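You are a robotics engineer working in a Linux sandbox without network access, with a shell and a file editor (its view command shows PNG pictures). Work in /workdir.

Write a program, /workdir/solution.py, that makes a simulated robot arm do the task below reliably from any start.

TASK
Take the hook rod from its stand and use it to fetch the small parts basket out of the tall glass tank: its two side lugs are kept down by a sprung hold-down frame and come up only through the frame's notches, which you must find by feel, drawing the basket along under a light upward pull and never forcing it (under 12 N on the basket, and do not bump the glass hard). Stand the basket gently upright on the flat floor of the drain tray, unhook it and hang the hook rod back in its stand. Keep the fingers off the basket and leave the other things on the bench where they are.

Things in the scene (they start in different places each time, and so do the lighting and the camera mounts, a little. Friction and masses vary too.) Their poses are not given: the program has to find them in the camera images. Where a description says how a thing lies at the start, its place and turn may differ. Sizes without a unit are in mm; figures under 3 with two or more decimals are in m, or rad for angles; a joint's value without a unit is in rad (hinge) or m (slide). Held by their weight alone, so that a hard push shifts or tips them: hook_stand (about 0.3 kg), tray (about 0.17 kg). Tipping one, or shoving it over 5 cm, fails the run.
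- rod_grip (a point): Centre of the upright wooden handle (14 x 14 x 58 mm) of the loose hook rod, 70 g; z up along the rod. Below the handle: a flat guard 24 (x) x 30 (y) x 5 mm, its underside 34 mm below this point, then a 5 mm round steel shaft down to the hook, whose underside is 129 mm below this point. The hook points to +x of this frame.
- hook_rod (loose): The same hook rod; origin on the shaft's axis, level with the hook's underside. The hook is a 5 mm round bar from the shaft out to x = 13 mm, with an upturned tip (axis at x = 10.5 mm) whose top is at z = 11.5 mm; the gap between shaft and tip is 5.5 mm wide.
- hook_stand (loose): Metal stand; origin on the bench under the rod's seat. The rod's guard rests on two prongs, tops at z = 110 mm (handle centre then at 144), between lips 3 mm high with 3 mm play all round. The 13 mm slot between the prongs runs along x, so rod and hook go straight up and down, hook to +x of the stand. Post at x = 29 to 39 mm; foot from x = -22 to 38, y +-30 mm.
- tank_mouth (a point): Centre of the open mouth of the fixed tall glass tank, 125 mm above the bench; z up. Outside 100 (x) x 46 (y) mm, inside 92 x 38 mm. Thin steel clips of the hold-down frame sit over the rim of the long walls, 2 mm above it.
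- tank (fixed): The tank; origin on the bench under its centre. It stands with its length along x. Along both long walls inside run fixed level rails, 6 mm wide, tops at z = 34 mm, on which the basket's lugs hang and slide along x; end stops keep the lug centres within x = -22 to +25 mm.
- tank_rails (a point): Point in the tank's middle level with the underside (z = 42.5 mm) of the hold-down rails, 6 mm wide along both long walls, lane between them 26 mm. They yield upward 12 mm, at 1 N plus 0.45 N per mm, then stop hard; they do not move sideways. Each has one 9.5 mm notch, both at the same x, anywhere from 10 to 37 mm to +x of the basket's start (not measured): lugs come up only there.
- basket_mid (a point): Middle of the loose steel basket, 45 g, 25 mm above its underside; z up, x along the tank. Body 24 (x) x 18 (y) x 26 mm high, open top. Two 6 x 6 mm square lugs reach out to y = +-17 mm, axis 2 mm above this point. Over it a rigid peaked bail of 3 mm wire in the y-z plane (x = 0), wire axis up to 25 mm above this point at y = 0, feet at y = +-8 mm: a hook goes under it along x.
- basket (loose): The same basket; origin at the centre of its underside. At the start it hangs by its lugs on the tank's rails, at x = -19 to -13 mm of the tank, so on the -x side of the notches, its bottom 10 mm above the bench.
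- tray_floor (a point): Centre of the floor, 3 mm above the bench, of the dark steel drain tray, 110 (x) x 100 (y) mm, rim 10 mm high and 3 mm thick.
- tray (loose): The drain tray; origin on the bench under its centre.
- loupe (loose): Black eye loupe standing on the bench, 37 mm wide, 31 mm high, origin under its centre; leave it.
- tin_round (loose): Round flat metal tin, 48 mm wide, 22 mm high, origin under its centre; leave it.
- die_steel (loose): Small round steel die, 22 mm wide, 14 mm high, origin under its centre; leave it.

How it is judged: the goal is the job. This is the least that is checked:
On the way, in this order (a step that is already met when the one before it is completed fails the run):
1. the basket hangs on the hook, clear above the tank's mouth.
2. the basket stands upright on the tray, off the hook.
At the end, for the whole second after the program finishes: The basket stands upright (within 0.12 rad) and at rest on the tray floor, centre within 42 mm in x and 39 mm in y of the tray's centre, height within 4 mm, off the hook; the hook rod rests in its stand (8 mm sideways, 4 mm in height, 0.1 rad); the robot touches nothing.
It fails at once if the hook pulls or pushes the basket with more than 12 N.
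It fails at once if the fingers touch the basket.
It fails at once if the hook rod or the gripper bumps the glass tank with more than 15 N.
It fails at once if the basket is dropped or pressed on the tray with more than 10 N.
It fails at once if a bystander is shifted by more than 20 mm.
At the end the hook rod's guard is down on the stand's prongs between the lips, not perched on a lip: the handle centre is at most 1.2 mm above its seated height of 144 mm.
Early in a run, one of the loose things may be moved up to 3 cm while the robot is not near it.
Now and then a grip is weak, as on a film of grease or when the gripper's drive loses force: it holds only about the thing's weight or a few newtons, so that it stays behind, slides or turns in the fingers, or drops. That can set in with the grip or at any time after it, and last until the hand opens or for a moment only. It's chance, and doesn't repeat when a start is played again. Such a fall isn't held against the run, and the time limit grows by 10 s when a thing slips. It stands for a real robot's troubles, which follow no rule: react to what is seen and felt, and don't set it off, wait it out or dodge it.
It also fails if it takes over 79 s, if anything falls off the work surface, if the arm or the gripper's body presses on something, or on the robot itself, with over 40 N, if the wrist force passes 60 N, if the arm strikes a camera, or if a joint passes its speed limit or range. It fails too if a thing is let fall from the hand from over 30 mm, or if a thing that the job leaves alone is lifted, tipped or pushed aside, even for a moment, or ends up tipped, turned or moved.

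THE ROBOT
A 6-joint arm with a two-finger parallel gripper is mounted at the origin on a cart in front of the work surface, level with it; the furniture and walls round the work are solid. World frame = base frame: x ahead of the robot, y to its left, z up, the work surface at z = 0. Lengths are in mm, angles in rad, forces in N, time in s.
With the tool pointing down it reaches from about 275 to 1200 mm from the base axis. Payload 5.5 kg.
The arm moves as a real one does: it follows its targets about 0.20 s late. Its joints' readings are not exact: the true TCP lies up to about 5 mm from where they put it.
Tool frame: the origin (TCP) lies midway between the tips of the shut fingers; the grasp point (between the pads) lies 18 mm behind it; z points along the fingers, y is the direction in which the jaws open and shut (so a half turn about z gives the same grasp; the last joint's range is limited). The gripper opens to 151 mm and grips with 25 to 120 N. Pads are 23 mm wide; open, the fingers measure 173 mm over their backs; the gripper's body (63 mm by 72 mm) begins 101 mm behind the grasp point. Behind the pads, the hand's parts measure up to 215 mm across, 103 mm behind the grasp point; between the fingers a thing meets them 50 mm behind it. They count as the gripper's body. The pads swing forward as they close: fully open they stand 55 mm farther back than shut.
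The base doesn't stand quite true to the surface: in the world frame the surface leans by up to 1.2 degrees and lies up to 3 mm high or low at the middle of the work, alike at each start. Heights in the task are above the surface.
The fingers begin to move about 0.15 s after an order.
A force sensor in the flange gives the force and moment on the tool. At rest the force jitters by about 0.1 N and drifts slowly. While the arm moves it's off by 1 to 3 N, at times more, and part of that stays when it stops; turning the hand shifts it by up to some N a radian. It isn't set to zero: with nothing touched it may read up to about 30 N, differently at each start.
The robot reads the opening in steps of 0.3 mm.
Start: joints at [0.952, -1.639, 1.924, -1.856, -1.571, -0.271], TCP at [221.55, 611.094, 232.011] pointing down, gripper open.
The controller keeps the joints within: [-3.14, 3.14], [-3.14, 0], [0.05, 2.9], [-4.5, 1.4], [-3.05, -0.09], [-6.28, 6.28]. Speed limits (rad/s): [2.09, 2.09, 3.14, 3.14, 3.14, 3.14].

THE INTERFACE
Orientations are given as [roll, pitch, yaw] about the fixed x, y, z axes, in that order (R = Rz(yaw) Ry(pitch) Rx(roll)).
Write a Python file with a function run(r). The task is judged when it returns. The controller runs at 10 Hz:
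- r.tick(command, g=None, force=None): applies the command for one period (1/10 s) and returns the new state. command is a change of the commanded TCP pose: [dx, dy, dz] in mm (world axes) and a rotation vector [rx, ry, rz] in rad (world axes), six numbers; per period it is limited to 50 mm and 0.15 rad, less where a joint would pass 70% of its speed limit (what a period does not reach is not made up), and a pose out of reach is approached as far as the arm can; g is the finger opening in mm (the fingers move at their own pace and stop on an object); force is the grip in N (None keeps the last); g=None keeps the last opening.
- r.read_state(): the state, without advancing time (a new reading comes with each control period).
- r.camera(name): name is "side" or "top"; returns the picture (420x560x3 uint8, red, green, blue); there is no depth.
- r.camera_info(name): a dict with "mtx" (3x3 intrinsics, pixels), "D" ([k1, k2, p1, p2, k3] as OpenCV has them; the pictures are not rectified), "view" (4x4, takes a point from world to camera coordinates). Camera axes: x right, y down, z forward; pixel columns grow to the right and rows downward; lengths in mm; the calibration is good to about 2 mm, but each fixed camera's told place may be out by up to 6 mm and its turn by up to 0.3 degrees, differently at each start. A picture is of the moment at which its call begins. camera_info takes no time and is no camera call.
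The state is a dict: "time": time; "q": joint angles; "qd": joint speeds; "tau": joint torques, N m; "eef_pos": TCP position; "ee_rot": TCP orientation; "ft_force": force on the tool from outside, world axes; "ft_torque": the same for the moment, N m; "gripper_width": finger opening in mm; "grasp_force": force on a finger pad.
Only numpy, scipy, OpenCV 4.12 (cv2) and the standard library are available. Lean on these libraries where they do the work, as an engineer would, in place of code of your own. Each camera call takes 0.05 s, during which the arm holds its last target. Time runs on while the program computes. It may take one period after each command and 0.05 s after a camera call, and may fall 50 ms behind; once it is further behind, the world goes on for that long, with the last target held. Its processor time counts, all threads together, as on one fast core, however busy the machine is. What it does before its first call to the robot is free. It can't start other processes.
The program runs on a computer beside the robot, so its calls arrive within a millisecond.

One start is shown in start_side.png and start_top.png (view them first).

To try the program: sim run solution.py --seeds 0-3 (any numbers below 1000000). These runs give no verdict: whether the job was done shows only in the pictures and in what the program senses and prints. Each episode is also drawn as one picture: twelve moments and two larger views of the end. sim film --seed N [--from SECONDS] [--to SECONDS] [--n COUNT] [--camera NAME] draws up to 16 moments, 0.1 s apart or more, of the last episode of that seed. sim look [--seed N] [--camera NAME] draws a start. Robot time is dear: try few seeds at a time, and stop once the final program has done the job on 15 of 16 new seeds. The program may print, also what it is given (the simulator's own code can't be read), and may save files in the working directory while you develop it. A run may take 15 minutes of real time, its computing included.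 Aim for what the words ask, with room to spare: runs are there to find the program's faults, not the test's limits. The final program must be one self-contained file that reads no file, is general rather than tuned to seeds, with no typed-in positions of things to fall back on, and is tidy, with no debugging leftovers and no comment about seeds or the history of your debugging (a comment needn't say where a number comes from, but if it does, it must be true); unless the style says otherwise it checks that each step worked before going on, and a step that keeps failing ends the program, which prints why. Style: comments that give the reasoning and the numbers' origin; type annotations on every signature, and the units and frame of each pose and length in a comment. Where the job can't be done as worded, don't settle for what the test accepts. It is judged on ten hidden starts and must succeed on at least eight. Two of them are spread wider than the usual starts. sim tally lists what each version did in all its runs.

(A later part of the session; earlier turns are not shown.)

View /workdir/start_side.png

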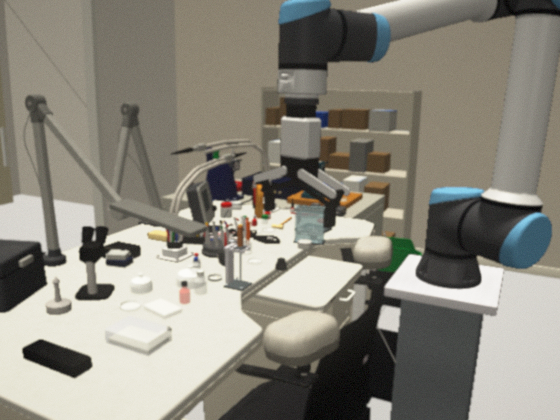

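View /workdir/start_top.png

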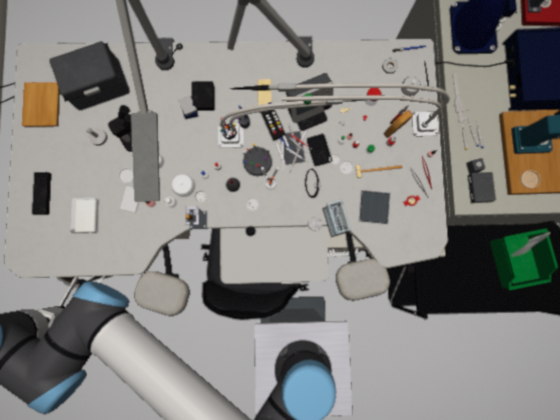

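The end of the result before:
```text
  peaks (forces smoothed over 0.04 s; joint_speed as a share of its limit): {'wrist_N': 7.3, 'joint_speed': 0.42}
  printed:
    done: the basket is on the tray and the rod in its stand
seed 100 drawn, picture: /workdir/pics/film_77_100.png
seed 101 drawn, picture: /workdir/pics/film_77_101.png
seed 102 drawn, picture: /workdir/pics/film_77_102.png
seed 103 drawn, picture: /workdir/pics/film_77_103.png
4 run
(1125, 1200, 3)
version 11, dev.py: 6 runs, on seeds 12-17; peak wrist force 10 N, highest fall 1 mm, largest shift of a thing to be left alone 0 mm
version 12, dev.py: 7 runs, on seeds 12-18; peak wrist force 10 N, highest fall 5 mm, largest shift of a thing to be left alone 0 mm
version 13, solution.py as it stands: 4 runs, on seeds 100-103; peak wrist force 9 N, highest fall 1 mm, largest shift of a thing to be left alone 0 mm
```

```bash
cd /workdir && sim run solution.py --seeds 104-109 | tee v2.txt | grep -v drawn
```

```text
seed 104: ran (56.52 s, 1.07 s of it while the program computed)
  peaks (forces smoothed over 0.04 s; joint_speed as a share of its limit): {'wrist_N': 8.87, 'joint_speed': 0.39}
  printed:
    done: the basket is on the tray and the rod in its stand
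seed 105: ran (54.68 s, 1.13 s of it while the program computed)
  peaks (forces smoothed over 0.04 s; joint_speed as a share of its limit): {'wrist_N': 8.26, 'joint_speed': 0.41}
  printed:
    done: the basket is on the tray and the rod in its stand
seed 106: ran (57.95 s, 1.5 s of it while the program computed)
  peaks (forces smoothed over 0.04 s; joint_speed as a share of its limit): {'wrist_N': 8.11, 'joint_speed': 0.39}
  printed:
    done: the basket is on the tray and the rod in its stand
seed 107: ran (55.49 s, 1.14 s of it while the program computed)
  peaks (forces smoothed over 0.04 s; joint_speed as a share of its limit): {'wrist_N': 8.23, 'joint_speed': 0.38}
  printed:
    done: the basket is on the tray and the rod in its stand
seed 108: ran (54.87 s, 0.72 s of it while the program computed)
  peaks (forces smoothed over 0.04 s; joint_speed as a share of its limit): {'wrist_N': 10.11, 'joint_speed': 0.41}
  printed:
    done: the basket is on the tray and the rod in its stand
seed 109: ran (56.53 s, 0.68 s of it while the program computed)
  peaks (forces smoothed over 0.04 s; joint_speed as a share of its limit): {'wrist_N': 8.64, 'joint_speed': 0.4}
  printed:
    done: the basket is on the tray and the rod in its stand
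6 run
```

```bash
cd /workdir && sim run solution.py --seeds 110-115 | tee v3.txt | grep -v drawn
cat > ends.py <<'EOF'
import cv2,glob,sys,numpy as np,os
rows=[]
for sd in range(int(sys.argv[1]),int(sys.argv[2])+1):
    f=max(glob.glob(f'pics/film_*_{sd}.png'),key=os.path.getmtime);im=cv2.imread(f)
    a=cv2.resize(im[835:965,290:450],None,fx=2.6,fy=2.6,interpolation=cv2.INTER_CUBIC)
    b=cv2.resize(im[850:980,840:990],None,fx=2.6,fy=2.6,interpolation=cv2.INTER_CUBIC)
    t=np.hstack([a,b]);cv2.putText(t,str(sd),(5,22),0,.8,(0,0,255),2);rows.append(t)
cv2.imwrite(sys.argv[3],np.vstack([np.hstack(rows[i:i+2]) for i in range(0,len(rows),2)]))
EOF
python3 ends.py 100 107 d/e1.png; python3 ends.py 108 115 d/e2.png
```

```text
seed 110: ran (71.33 s, 1.27 s of it while the program computed)
  peaks (forces smoothed over 0.04 s; joint_speed as a share of its limit): {'wrist_N': 8.93, 'joint_speed': 0.4}
  printed:
    the fingers press too weakly: gripping again
    the fingers lost their force: trying again
    done: the basket is on the tray and the rod in its stand
seed 111: ran (55.34 s, 1.59 s of it while the program computed)
  peaks (forces smoothed over 0.04 s; joint_speed as a share of its limit): {'wrist_N': 9.1, 'joint_speed': 0.5}
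  printed:
    done: the basket is on the tray and the rod in its stand
seed 112: ran (57.28 s, 1.43 s of it while the program computed)
  peaks (forces smoothed over 0.04 s; joint_speed as a share of its limit): {'wrist_N': 8.21, 'joint_speed': 0.34}
  printed:
    done: the basket is on the tray and the rod in its stand
seed 113: ran (57.28 s, 1.13 s of it while the program computed)
  peaks (forces smoothed over 0.04 s; joint_speed as a share of its limit): {'wrist_N': 9.24, 'joint_speed': 0.39}
  printed:
    done: the basket is on the tray and the rod in its stand
seed 114: ran (56.14 s, 0.79 s of it while the program computed)
  peaks (forces smoothed over 0.04 s; joint_speed as a share of its limit): {'wrist_N': 9.57, 'joint_speed': 0.52}
  printed:
    done: the basket is on the tray and the rod in its stand
seed 115: stopped at 5.29 s: the force at the wrist passed 60 N (5.29 s, 0.44 s of it while the program computed)
  peaks (forces smoothed over 0.04 s; joint_speed as a share of its limit): {'wrist_N': 66.15, 'joint_speed': 0.51}
6 run
```

```bash
cd /workdir && sim film --seed 115 --from 0 --to 5.3 --n 12 --camera top; sim film --seed 115 --from 3.8 --to 5.3 --n 8 --camera side; sim look --seed 115 --camera top; ls -t pics | head -5
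```

View /workdir/d/e1.png

View /workdir/d/e2.png

```text
picture: /workdir/pics/part_0_115.png
picture: /workdir/pics/part_1_115.png
picture: /workdir/pics/look_3.png
look_3.png
part_1_115.png
part_0_115.png
film_89_115.png
film_89_114.png
```

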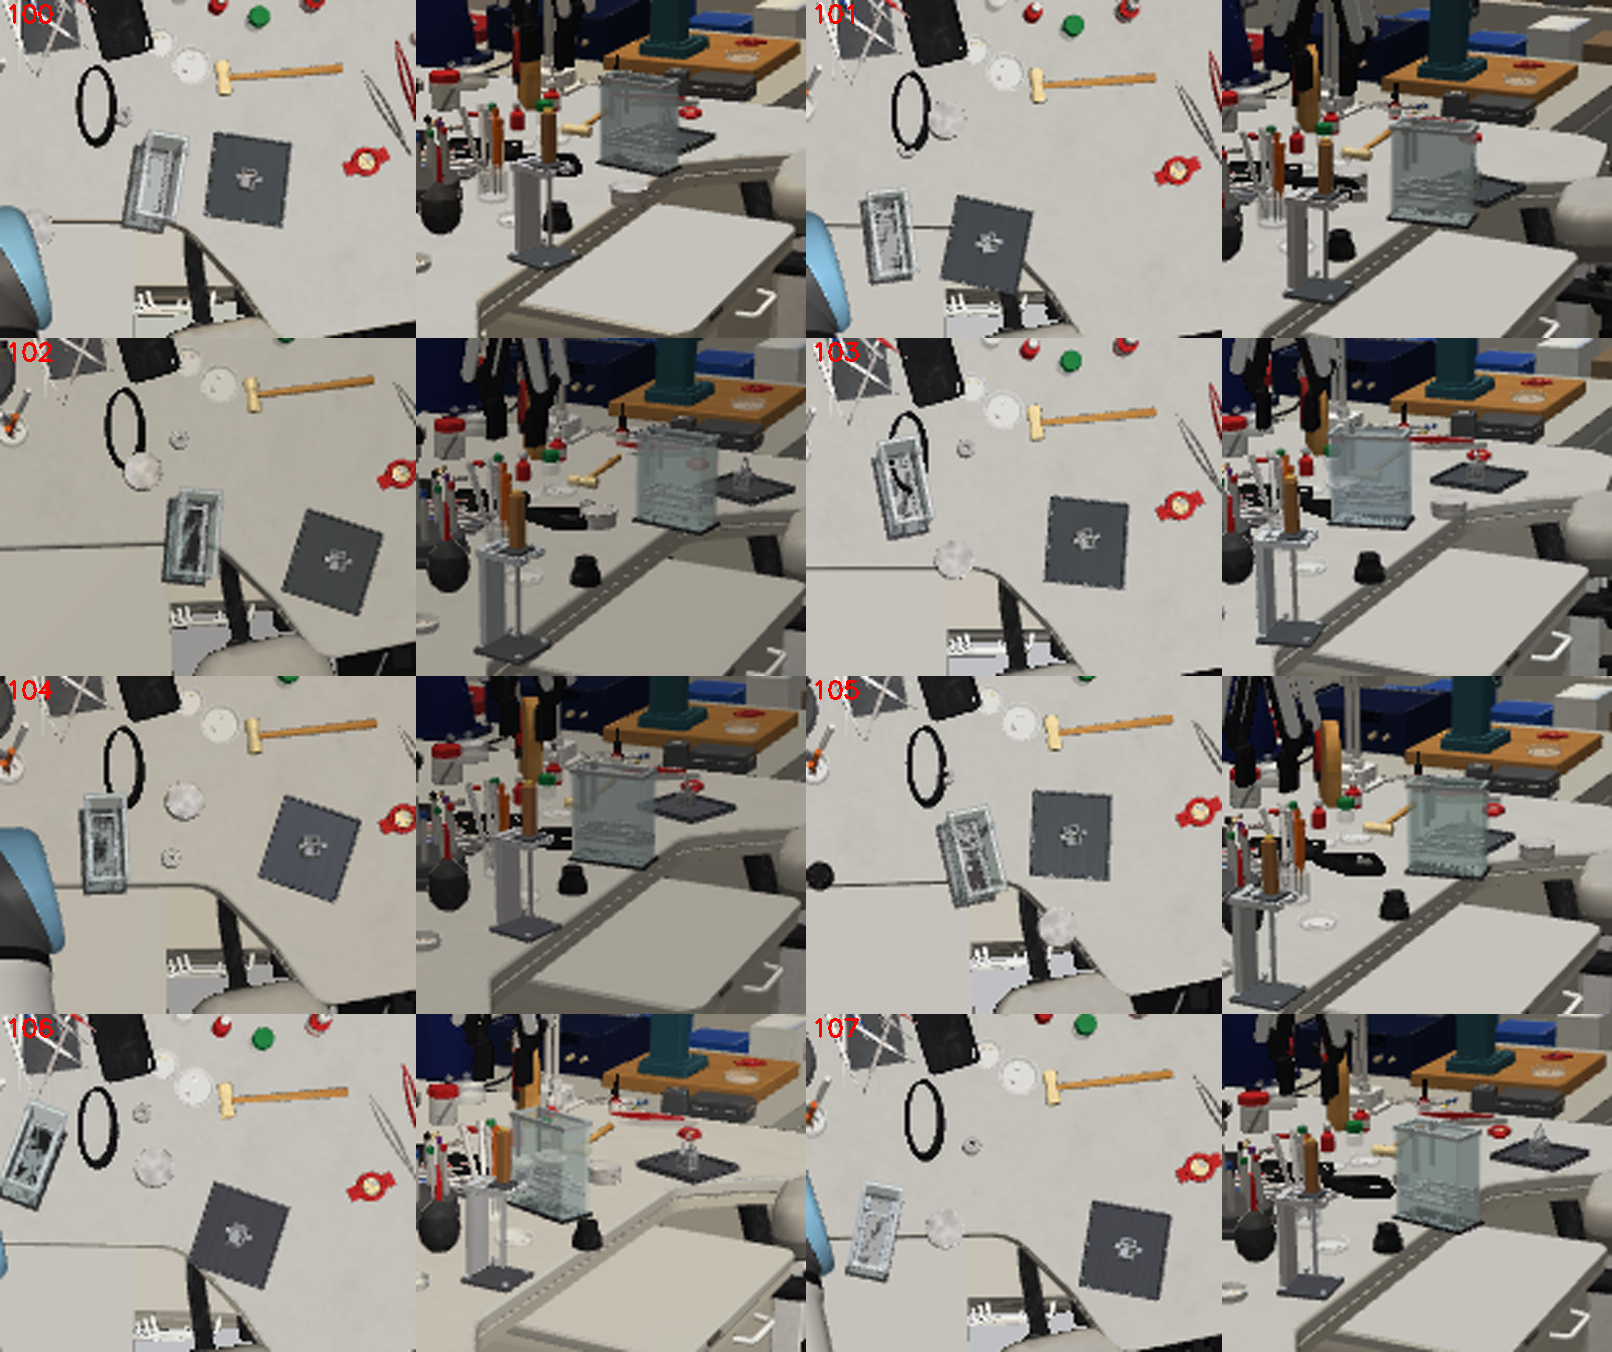

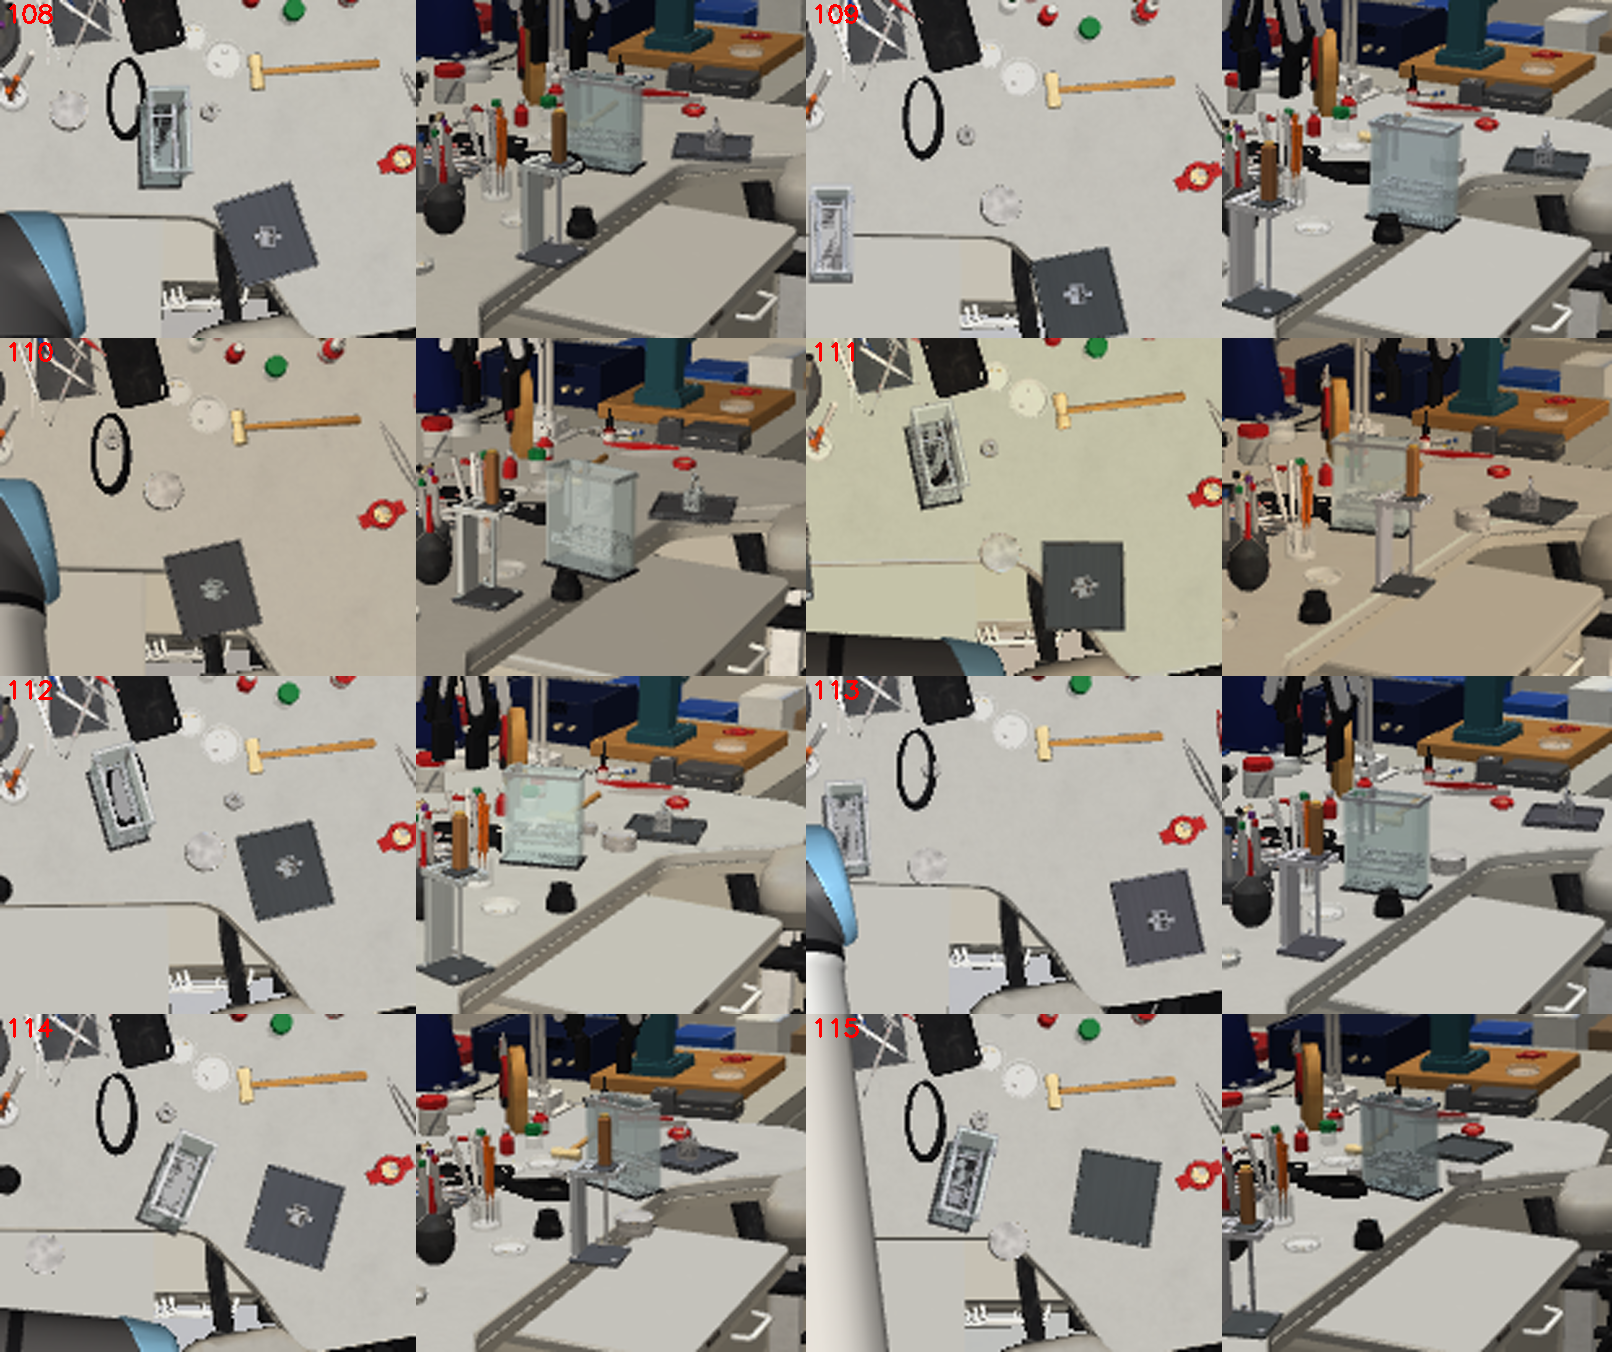

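View /workdir/pics/part_0_115.png

View /workdir/pics/look_3.png

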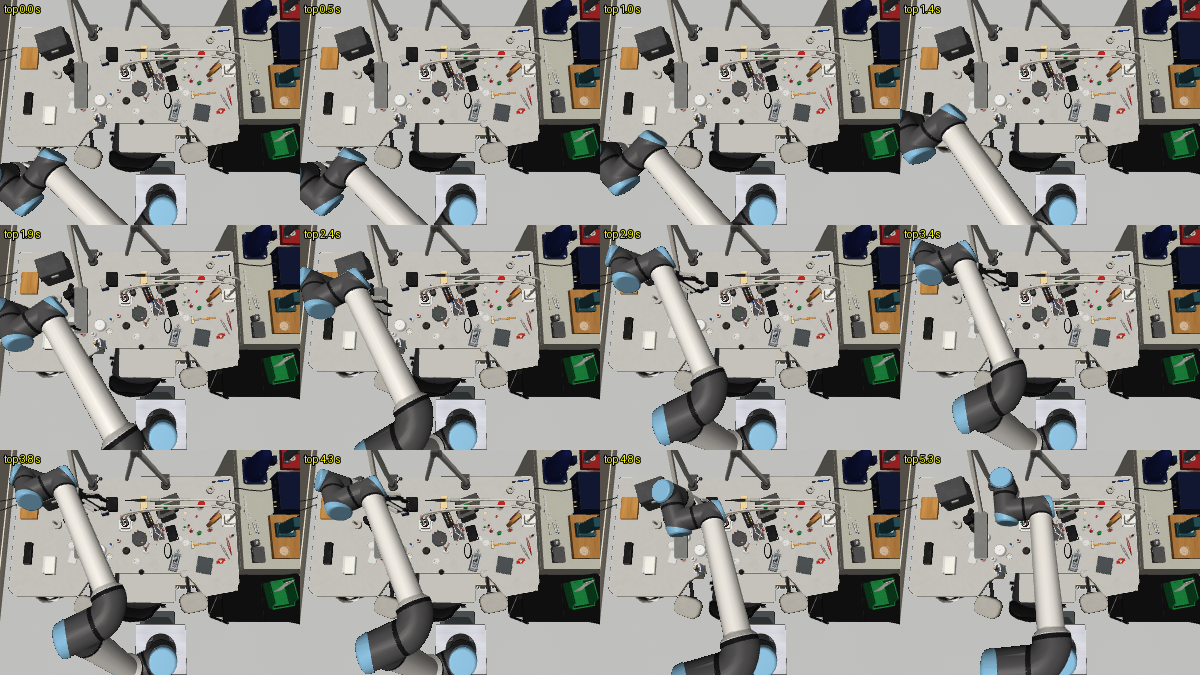

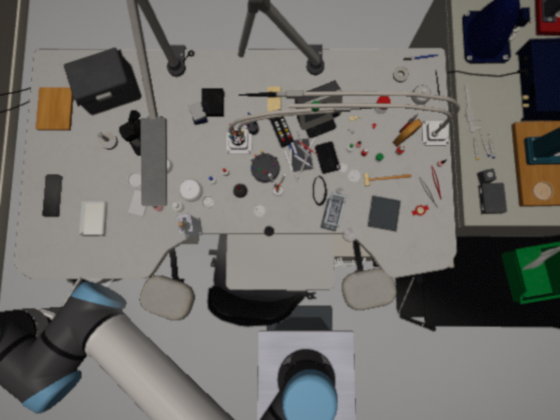

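```bash
cd /workdir && mkdir -p L && cat cap.py; python3 - <<'EOF'
import pickle,numpy as np
np.set_printoptions(precision=3,suppress=True)
for s in range(4):
    d=pickle.load(open(f'd/s{s:03d}.pkl','rb'));i=d['top_i'];print(d.keys(),np.array(i['mtx']).ravel(),i['D'],np.array(i['view'])[:3].ravel())
EOF
time (for s in 0 $(seq 100 115); do f=$(sim look --seed $s --camera top | sed 's/.*: //'); cp $f L/t$s.png; done); python3 -c "
import cv2,pickle,numpy as np
a=cv2.imread('L/t0.png')[...,::-1].astype(float);b=pickle.load(open('d/s000.pkl','rb'))['top'];print(a.shape,np.abs(a-b).mean())"
```

```text
import numpy as np, cv2, pickle, time, os
def run(r):
    d={}
    for i in range(4): r.tick([0,0,35,0,0,0])
    for i in range(5): r.tick([0]*6)
    d['s']=r.read_state()
    for c in ('side','top'):
        d[c+'_i']=r.camera_info(c)
        d[c]=[r.camera(c) for _ in range(4 if c=='side' else 2)]
    f='/workdir/d/cap_%d_%d.pkl'%(time.time()*1000,os.getpid());print(f)
    pickle.dump(d,open(f,'wb'))
dict_keys(['s', 'side_i', 'side', 'top_i', 'top']) [409.385   0.    284.991   0.    409.385 212.754   0.      0.      1.   ] [0.02 0.   0.   0.   0.  ] [   0.003   -1.       0.009   73.953   -0.99    -0.004   -0.143  548.065
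    0.143   -0.008   -0.99  1345.327]
dict_keys(['s', 'side_i', 'side', 'top_i', 'top']) [409.385   0.    284.991   0.    409.385 212.754   0.      0.      1.   ] [0.02 0.   0.   0.   0.  ] [  -0.019   -1.       0.011   67.672   -0.993    0.018   -0.119  512.675
    0.119   -0.013   -0.993 1354.256]
dict_keys(['s', 'side_i', 'side', 'top_i', 'top']) [409.385   0.    284.991   0.    409.385 212.754   0.      0.      1.   ] [0.02 0.   0.   0.   0.  ] [  -0.029   -1.      -0.      79.263   -0.99     0.029   -0.139  529.982
    0.139   -0.004   -0.99  1373.261]
dict_keys(['s', 'side_i', 'side', 'top_i', 'top']) [409.385   0.    284.991   0.    409.385 212.754   0.      0.      1.   ] [0.02 0.   0.   0.   0.  ] [  -0.012   -1.       0.002   69.57    -0.992    0.012   -0.126  527.487
    0.126   -0.004   -0.992 1373.25 ]
(420, 560, 3) 5.117940051020408

real	0m11.630s
user	0m0.686s
sys	0m0.251s
```

```bash
cd /workdir && for s in $(seq 1000 1239); do f=$(sim look --seed $s --camera top | sed 's/.*: //'); mv $f L/t$s.png; done; ls L | wc -l
cat > off.py <<'EOF'
import cv2,pickle,numpy as np,glob,os,importlib.util
def load(f='src.py'):
    sp=importlib.util.spec_from_file_location('S',f);S=importlib.util.module_from_spec(sp);import sys;sys.modules['S']=S;sp.loader.exec_module(S);return S
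ref=pickle.load(open('d/s000.pkl','rb'))
class R:
    def __init__(s,i): s.i=i
    def camera_info(s,n): return s.i
def info(sd):
    f=f'L/i{sd}.pkl'
    if os.path.exists(f): return pickle.load(open(f,'rb'))
    S=load();c=S.Camera(R(ref['top_i']),'top')
    g=lambda f:cv2.cvtColor(cv2.imread(f),cv2.COLOR_BGR2GRAY)
    a,b=g('L/t0.png'),g(f'L/t{sd}.png');sf=cv2.SIFT_create(contrastThreshold=.02);m=np.zeros_like(a);m[45:280,10:455]=255
    ka,da=sf.detectAndCompute(a,m);kb,db=sf.detectAndCompute(b,None)
    ms=[x for x,y in cv2.BFMatcher().knnMatch(da,db,k=2) if x.distance<.75*y.distance]
    P=np.array([c.at_height(np.array(ka[x.queryIdx].pt),10) for x in ms]);Q=np.array([kb[x.trainIdx].pt for x in ms])
    V=np.array(ref['top_i']['view']);ok,rv,tv,inl=cv2.solvePnPRansac(P,Q,c.K,c.D,cv2.Rodrigues(V[:3,:3])[0],V[:3,3:].copy(),True,reprojectionError=1.2)
    W=np.eye(4);W[:3,:3]=cv2.Rodrigues(rv)[0];W[:3,3]=tv.ravel();i=dict(ref['top_i'],view=W);pickle.dump(i,open(f,'wb'));return i
def seeds(): return sorted(int(os.path.basename(f)[1:-4]) for f in glob.glob('L/t*.png'))
def img(sd): return cv2.imread(f'L/t{sd}.png')[...,::-1].astype(np.float32)
EOF
cat > det.py <<'EOF'
from off import *
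import sys
from multiprocessing import Pool
S=load();N=[]
S.note=lambda *a:N.append(a)
def one(sd):
    c=S.Camera(R(info(sd)),'top');im=img(sd);o={}
    for n in('stand','tank','tray'):
        N.clear()
        try:p=S.find(c,im,n)
        except S.Failed as e:p=S.Place(np.array([500.,0,0]),9)
        o[n]=(p.origin,p.yaw,np.sort([x for x in N if x[0]==n][-1][1])[::-1],c.project(p.point(0,0,60 if n!='tray' else 0)))
    return o
if __name__=='__main__':
    sds=seeds();res=dict(zip(sds,Pool().map(one,sds)));pickle.dump(res,open('det.pkl','wb'))
    np.set_printoptions(precision=2,suppress=True)
    for n in('stand','tank','tray'):
        A=np.array([[*res[s][n][0][:2],res[s][n][1]] for s in sds]);print(n,np.percentile(A,[0,2,50,98,100],axis=0).T)
        k=sorted(sds,key=lambda s:res[s][n][2][0]-res[s][n][2][1])
        for s in k[:10]:print('  ',s,res[s][n][:3])
        print('  115',res[115][n][:3])
        T=[]
        for s in sds:
            u=res[s][n][3];t=cv2.resize(cv2.getRectSubPix(img(s)[...,::-1].astype(np.uint8),(46,46),tuple(u)),None,fx=1.7,fy=1.7,interpolation=cv2.INTER_CUBIC);cv2.putText(t,str(s),(0,9),0,.33,(0,0,255));T.append(t)
        while len(T)%20:T.append(T[0]*0)
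        cv2.imwrite(f'd/det_{n}.png',np.vstack([np.hstack(T[i:i+20]) for i in range(0,len(T),20)]))
EOF
time python3 det.py
```

```text
257
stand [[442.57 446.5  487.22 536.92 543.17]
 [127.6  146.31 276.46 389.68 403.61]
 [ -3.38  -3.12  -0.03   0.29   1.8 ]]
   1208 (array([491.46, 329.38,   0.  ]), 0.2645081844380827, array([0.63, 0.53, 0.33]))
   1009 (array([502.71, 345.45,   0.  ]), -3.0786399467639805, array([0.58, 0.47, 0.32]))
   1031 (array([462.66, 258.01,   0.  ]), 0.08684169364409844, array([0.69, 0.54, 0.34]))
   1055 (array([488.82, 287.07,   0.  ]), -0.08210932318444457, array([0.8 , 0.61, 0.37]))
   1088 (array([503.49, 347.31,   0.  ]), -3.2041222510769245, array([0.75, 0.51, 0.34]))
   1169 (array([487.17, 309.26,   0.  ]), -0.018573385119558188, array([0.78, 0.52, 0.37]))
   1053 (array([489.58, 241.18,   0.  ]), -0.2291540415364408, array([0.77, 0.51, 0.37]))
   1221 (array([477.82, 247.75,   0.  ]), 0.29301578117136023, array([0.72, 0.45, 0.39]))
   1122 (array([474.19, 313.65,   0.  ]), -0.28832929746346336, array([0.79, 0.52, 0.36]))
   1209 (array([461.34, 316.96,   0.  ]), -0.1598997363246202, array([0.73, 0.46, 0.25]))
  115 (array([500.8 , 392.38,   0.  ]), 0.18020727064318975, array([0.79, 0.42, 0.27]))
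tank [[ 434.38  447.48  522.71  613.25  618.49]
 [-259.19 -133.11  -28.87   82.82   98.36]
 [  -0.41   -0.39   -0.      0.39    9.  ]]
   1215 (array([ 487.03, -259.19,    0.  ]), 0.09630997444704804, array([0.23, 0.21, 0.15, 0.05]))
   1231 (array([500.,   0.,   0.]), 9, array([0.18, 0.15, 0.13, 0.07]))
   1163 (array([455.06, -80.54,   0.  ]), -0.23052518796264104, array([0.47, 0.42, 0.13, 0.05]))
   1088 (array([459.57,  66.  ,   0.  ]), 0.2844083562749815, array([0.54, 0.45, 0.14, 0.05]))
   1031 (array([595.08,  -9.94,   0.  ]), -0.27623109730429296, array([0.49, 0.35, 0.12, 0.04]))
   1084 (array([ 434.38, -124.22,    0.  ]), 0.24361248204508942, array([0.27, 0.13, 0.05, 0.03]))
   1069 (array([ 532.07, -114.37,    0.  ]), 0.15901806873018967, array([0.35, 0.19, 0.09, 0.02]))
   1019 (array([559.28,  34.03,   0.  ]), -0.03496584369555754, array([0.44, 0.28, 0.27, 0.15]))
   1072 (array([568.29, -23.05,   0.  ]), 0.23021100210394868, array([0.26, 0.1 , 0.08, 0.05]))
   1091 (array([ 479.41, -131.37,    0.  ]), 0.05822000503007238, array([0.31, 0.15, 0.12, 0.06]))
  115 (array([551.96, -93.45,   0.  ]), -0.252875341042345, array([0.64, 0.21, 0.21, 0.09]))
tray [[ 399.29  415.12  478.6   561.57  593.35]
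 [-390.94 -357.11 -244.84 -125.04 -100.28]
 [  -1.37   -0.38   -0.05    0.37    0.44]]
   1005 (array([ 445.96, -243.05,    0.  ]), 0.232660333943593, array([0.63, 0.51]))
   1063 (array([ 441.03, -236.58,    0.  ]), 0.2888222270943238, array([0.63, 0.49]))
   1226 (array([ 437.98, -212.17,    0.  ]), -0.2736187723129096, array([0.74, 0.52]))
   1060 (array([ 420.86, -242.99,    0.  ]), -0.11465070447661735, array([0.68, 0.46]))
   1224 (array([ 447.4 , -221.07,    0.  ]), 0.29682189289864874, array([0.77, 0.52]))
   1033 (array([ 435.18, -245.56,    0.  ]), 0.019620928108787735, array([0.75, 0.5 ]))
   1152 (array([ 464.34, -245.77,    0.  ]), -0.09138769963181277, array([0.78, 0.52]))
   1054 (array([ 475.81, -243.83,    0.  ]), -0.33291456045644435, array([0.8 , 0.53]))
   1144 (array([ 413.98, -249.05,    0.  ]), -0.21983807322206725, array([0.72, 0.44]))
   1105 (array([ 454.79, -247.71,    0.  ]), -0.31198787587682025, array([0.78, 0.5 ]))
  115 (array([ 553.74, -279.11,    0.  ]), -0.17625015692742388, array([0.98, 0.4 ]))

real	1m38.755s
user	5m15.451s
sys	0m12.927s
```

```bash
cd /workdir && cat > cap2.py <<'EOF'
import numpy as np, pickle, time, os
def run(r):
    d={'top_i':r.camera_info('top'),'top':[r.camera('top') for _ in range(3)]}
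    pickle.dump(d,open('/workdir/d/c115.pkl','wb'))
EOF
sim run cap2.py --seeds 115 | head -2; cat > t115.py <<'EOF'
from off import *
S=load();S.note=print
d=pickle.load(open('d/c115.pkl','rb'))
for im in d['top']:
    c=S.Camera(R(d['top_i']),'top');print(S.find(c,im.astype(np.float32),'stand'))
print(np.array(d['top_i']['view']).round(3),info(115)['view'].round(3))
cv2.imwrite('d/p.png',cv2.resize(np.hstack([d['top'][0][80:260,150:330,::-1],cv2.imread('L/t115.png')[80:260,150:330]]),None,fx=4,fy=4,interpolation=cv2.INTER_CUBIC))
EOF
python3 t115.py
```

View /workdir/d/det_stand.png

View /workdir/d/p.png

```text
seed 115: ran (1.45 s)
  peaks (forces smoothed over 0.04 s; joint_speed as a share of its limit): {'wrist_N': 0.03, 'joint_speed': 0.0}
stand [0.23878828 0.42613164 0.44064692]
Place(origin=array([801.71071022, 235.75093206,   0.        ]), yaw=1.6601438862034352)
stand [0.23750402 0.4264558  0.44042787]
Place(origin=array([801.52070549, 235.97128005,   0.        ]), yaw=1.6440702411942767)
stand [0.23785648 0.4246465  0.44128105]
Place(origin=array([800.1730213, 236.3662525,   0.       ]), yaw=1.5821248250122892)
[[-0.000000e+00 -1.000000e+00 -1.000000e-03  6.786900e+01]
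 [-9.890000e-01  1.000000e-03 -1.490000e-01  5.414300e+02]
 [ 1.490000e-01  1.000000e-03 -9.890000e-01  1.351356e+03]
 [ 0.000000e+00  0.000000e+00  0.000000e+00  1.000000e+00]] [[-1.000000e-03 -1.000000e+00  3.000000e-03  6.859300e+01]
 [-9.940000e-01  1.000000e-03 -1.090000e-01  5.522720e+02]
 [ 1.090000e-01 -3.000000e-03 -9.940000e-01  1.385222e+03]
 [ 0.000000e+00  0.000000e+00  0.000000e+00  1.000000e+00]]
```

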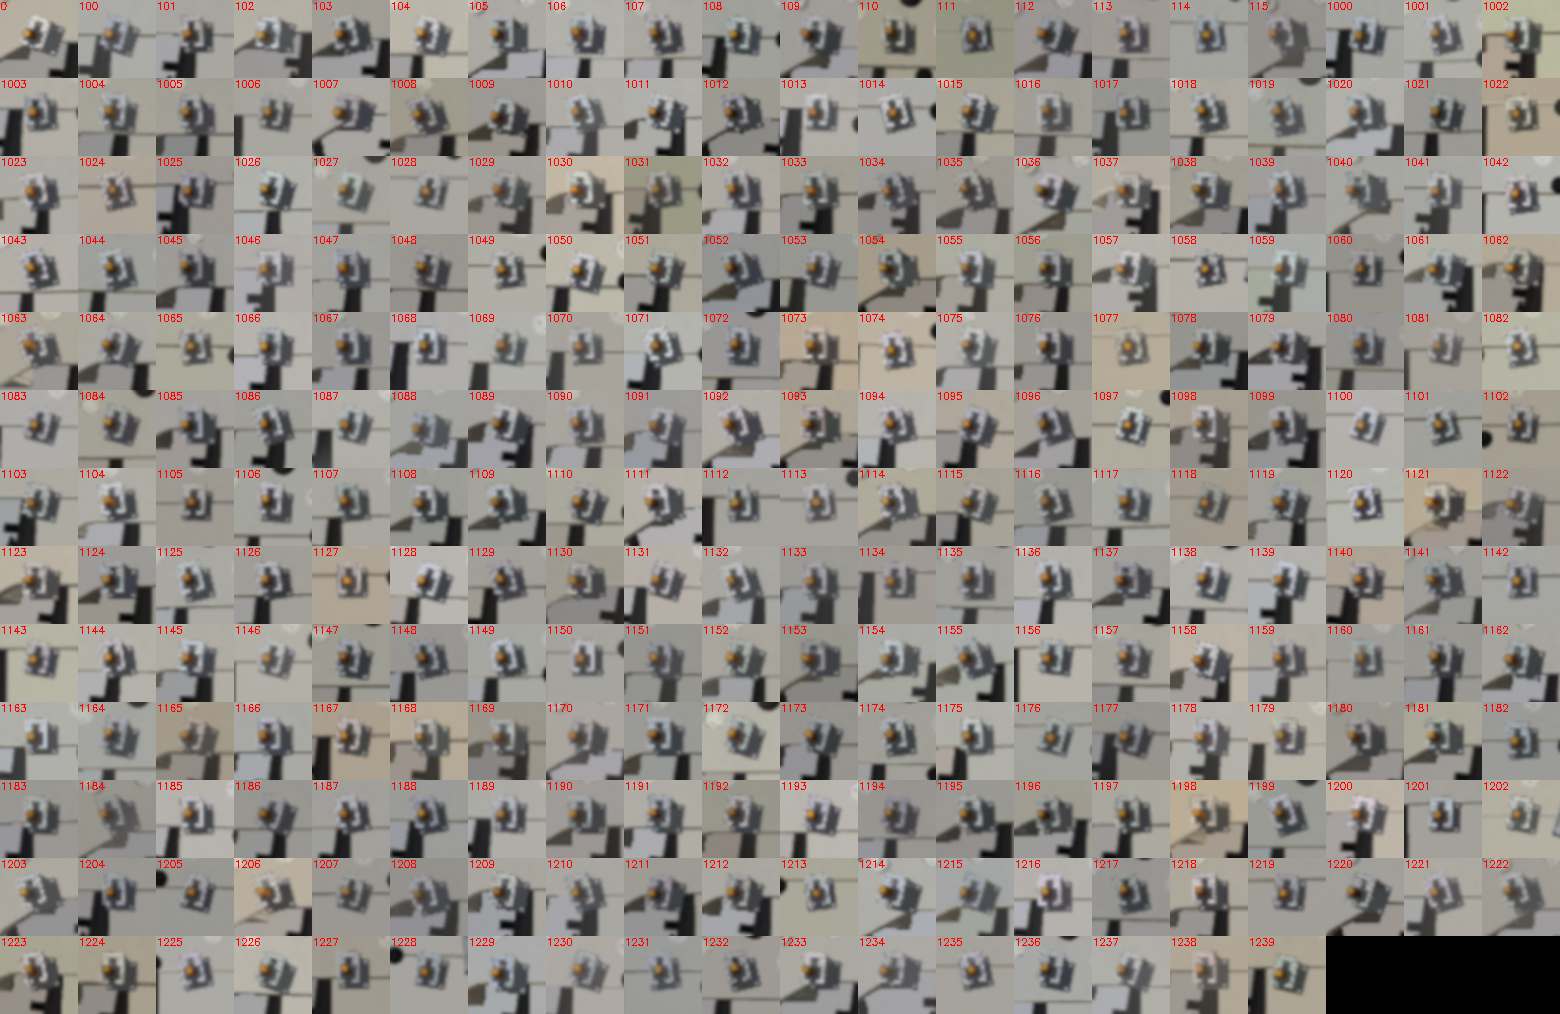

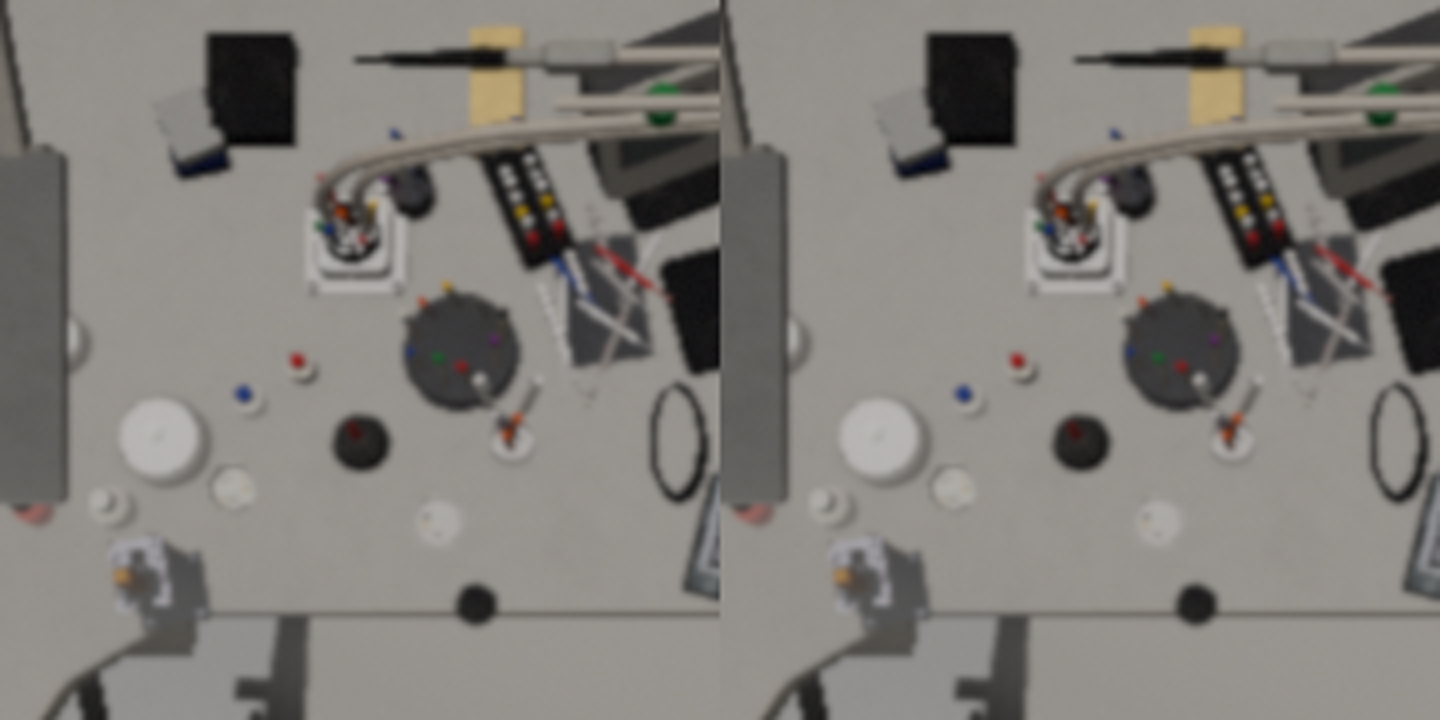

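```bash
cd /workdir && python3 - <<'EOF'
import pickle,numpy as np
np.set_printoptions(precision=2,suppress=True)
res=pickle.load(open('det.pkl','rb'))
for n in('stand','tank','tray'):
    print(n)
    for s,o in res.items():
        if abs(o[n][1])>(.33 if n=='stand' else .42):print('  ',s,o[n][:3])
    print(np.percentile([o[n][2][0] for o in res.values()],[0,1,5,25,50]))
EOF
```

View /workdir/d/det_tank.png

View /workdir/d/det_tray.png

```text
stand
   1008 (array([521.23, 322.91,   0.  ]), 1.7835693216807693, array([0.83, 0.33, 0.33]))
   1009 (array([502.71, 345.45,   0.  ]), -3.0786399467639805, array([0.58, 0.47, 0.32]))
   1019 (array([541.51, 264.98,   0.  ]), 1.798493031812481, array([0.86, 0.42, 0.36]))
   1042 (array([480.92, 201.61,   0.  ]), -3.0581266539125833, array([0.83, 0.35, 0.33]))
   1050 (array([510.77, 238.05,   0.  ]), -3.3772669997977265, array([0.78, 0.37, 0.35]))
   1074 (array([472.93, 190.62,   0.  ]), -3.050786737140818, array([0.83, 0.35, 0.31]))
   1088 (array([503.49, 347.31,   0.  ]), -3.2041222510769245, array([0.75, 0.51, 0.34]))
   1158 (array([496.32, 308.95,   0.  ]), -3.2398354496266086, array([0.82, 0.37, 0.31]))
   1182 (array([482.47, 183.67,   0.  ]), -3.1203778081118463, array([0.86, 0.35, 0.32]))
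   1229 (array([500.25, 314.26,   0.  ]), -3.1486667654110634, array([0.82, 0.36, 0.32]))
   1239 (array([466.66, 226.27,   0.  ]), -3.367657804642763, array([0.88, 0.38, 0.29]))
[0.58 0.69 0.75 0.8  0.86]
tank
   1231 (array([500.,   0.,   0.]), 9, array([0.18, 0.15, 0.13, 0.07]))
[0.18 0.27 0.42 0.58 0.67]
tray
   1009 (array([ 424.05, -319.64,    0.  ]), 0.43576057655535755, array([0.89, 0.31]))
   1043 (array([ 429.25, -233.29,    0.  ]), -1.3680263103588892, array([0.81, 0.26]))
[0.39 0.66 0.78 0.87 0.92]
```

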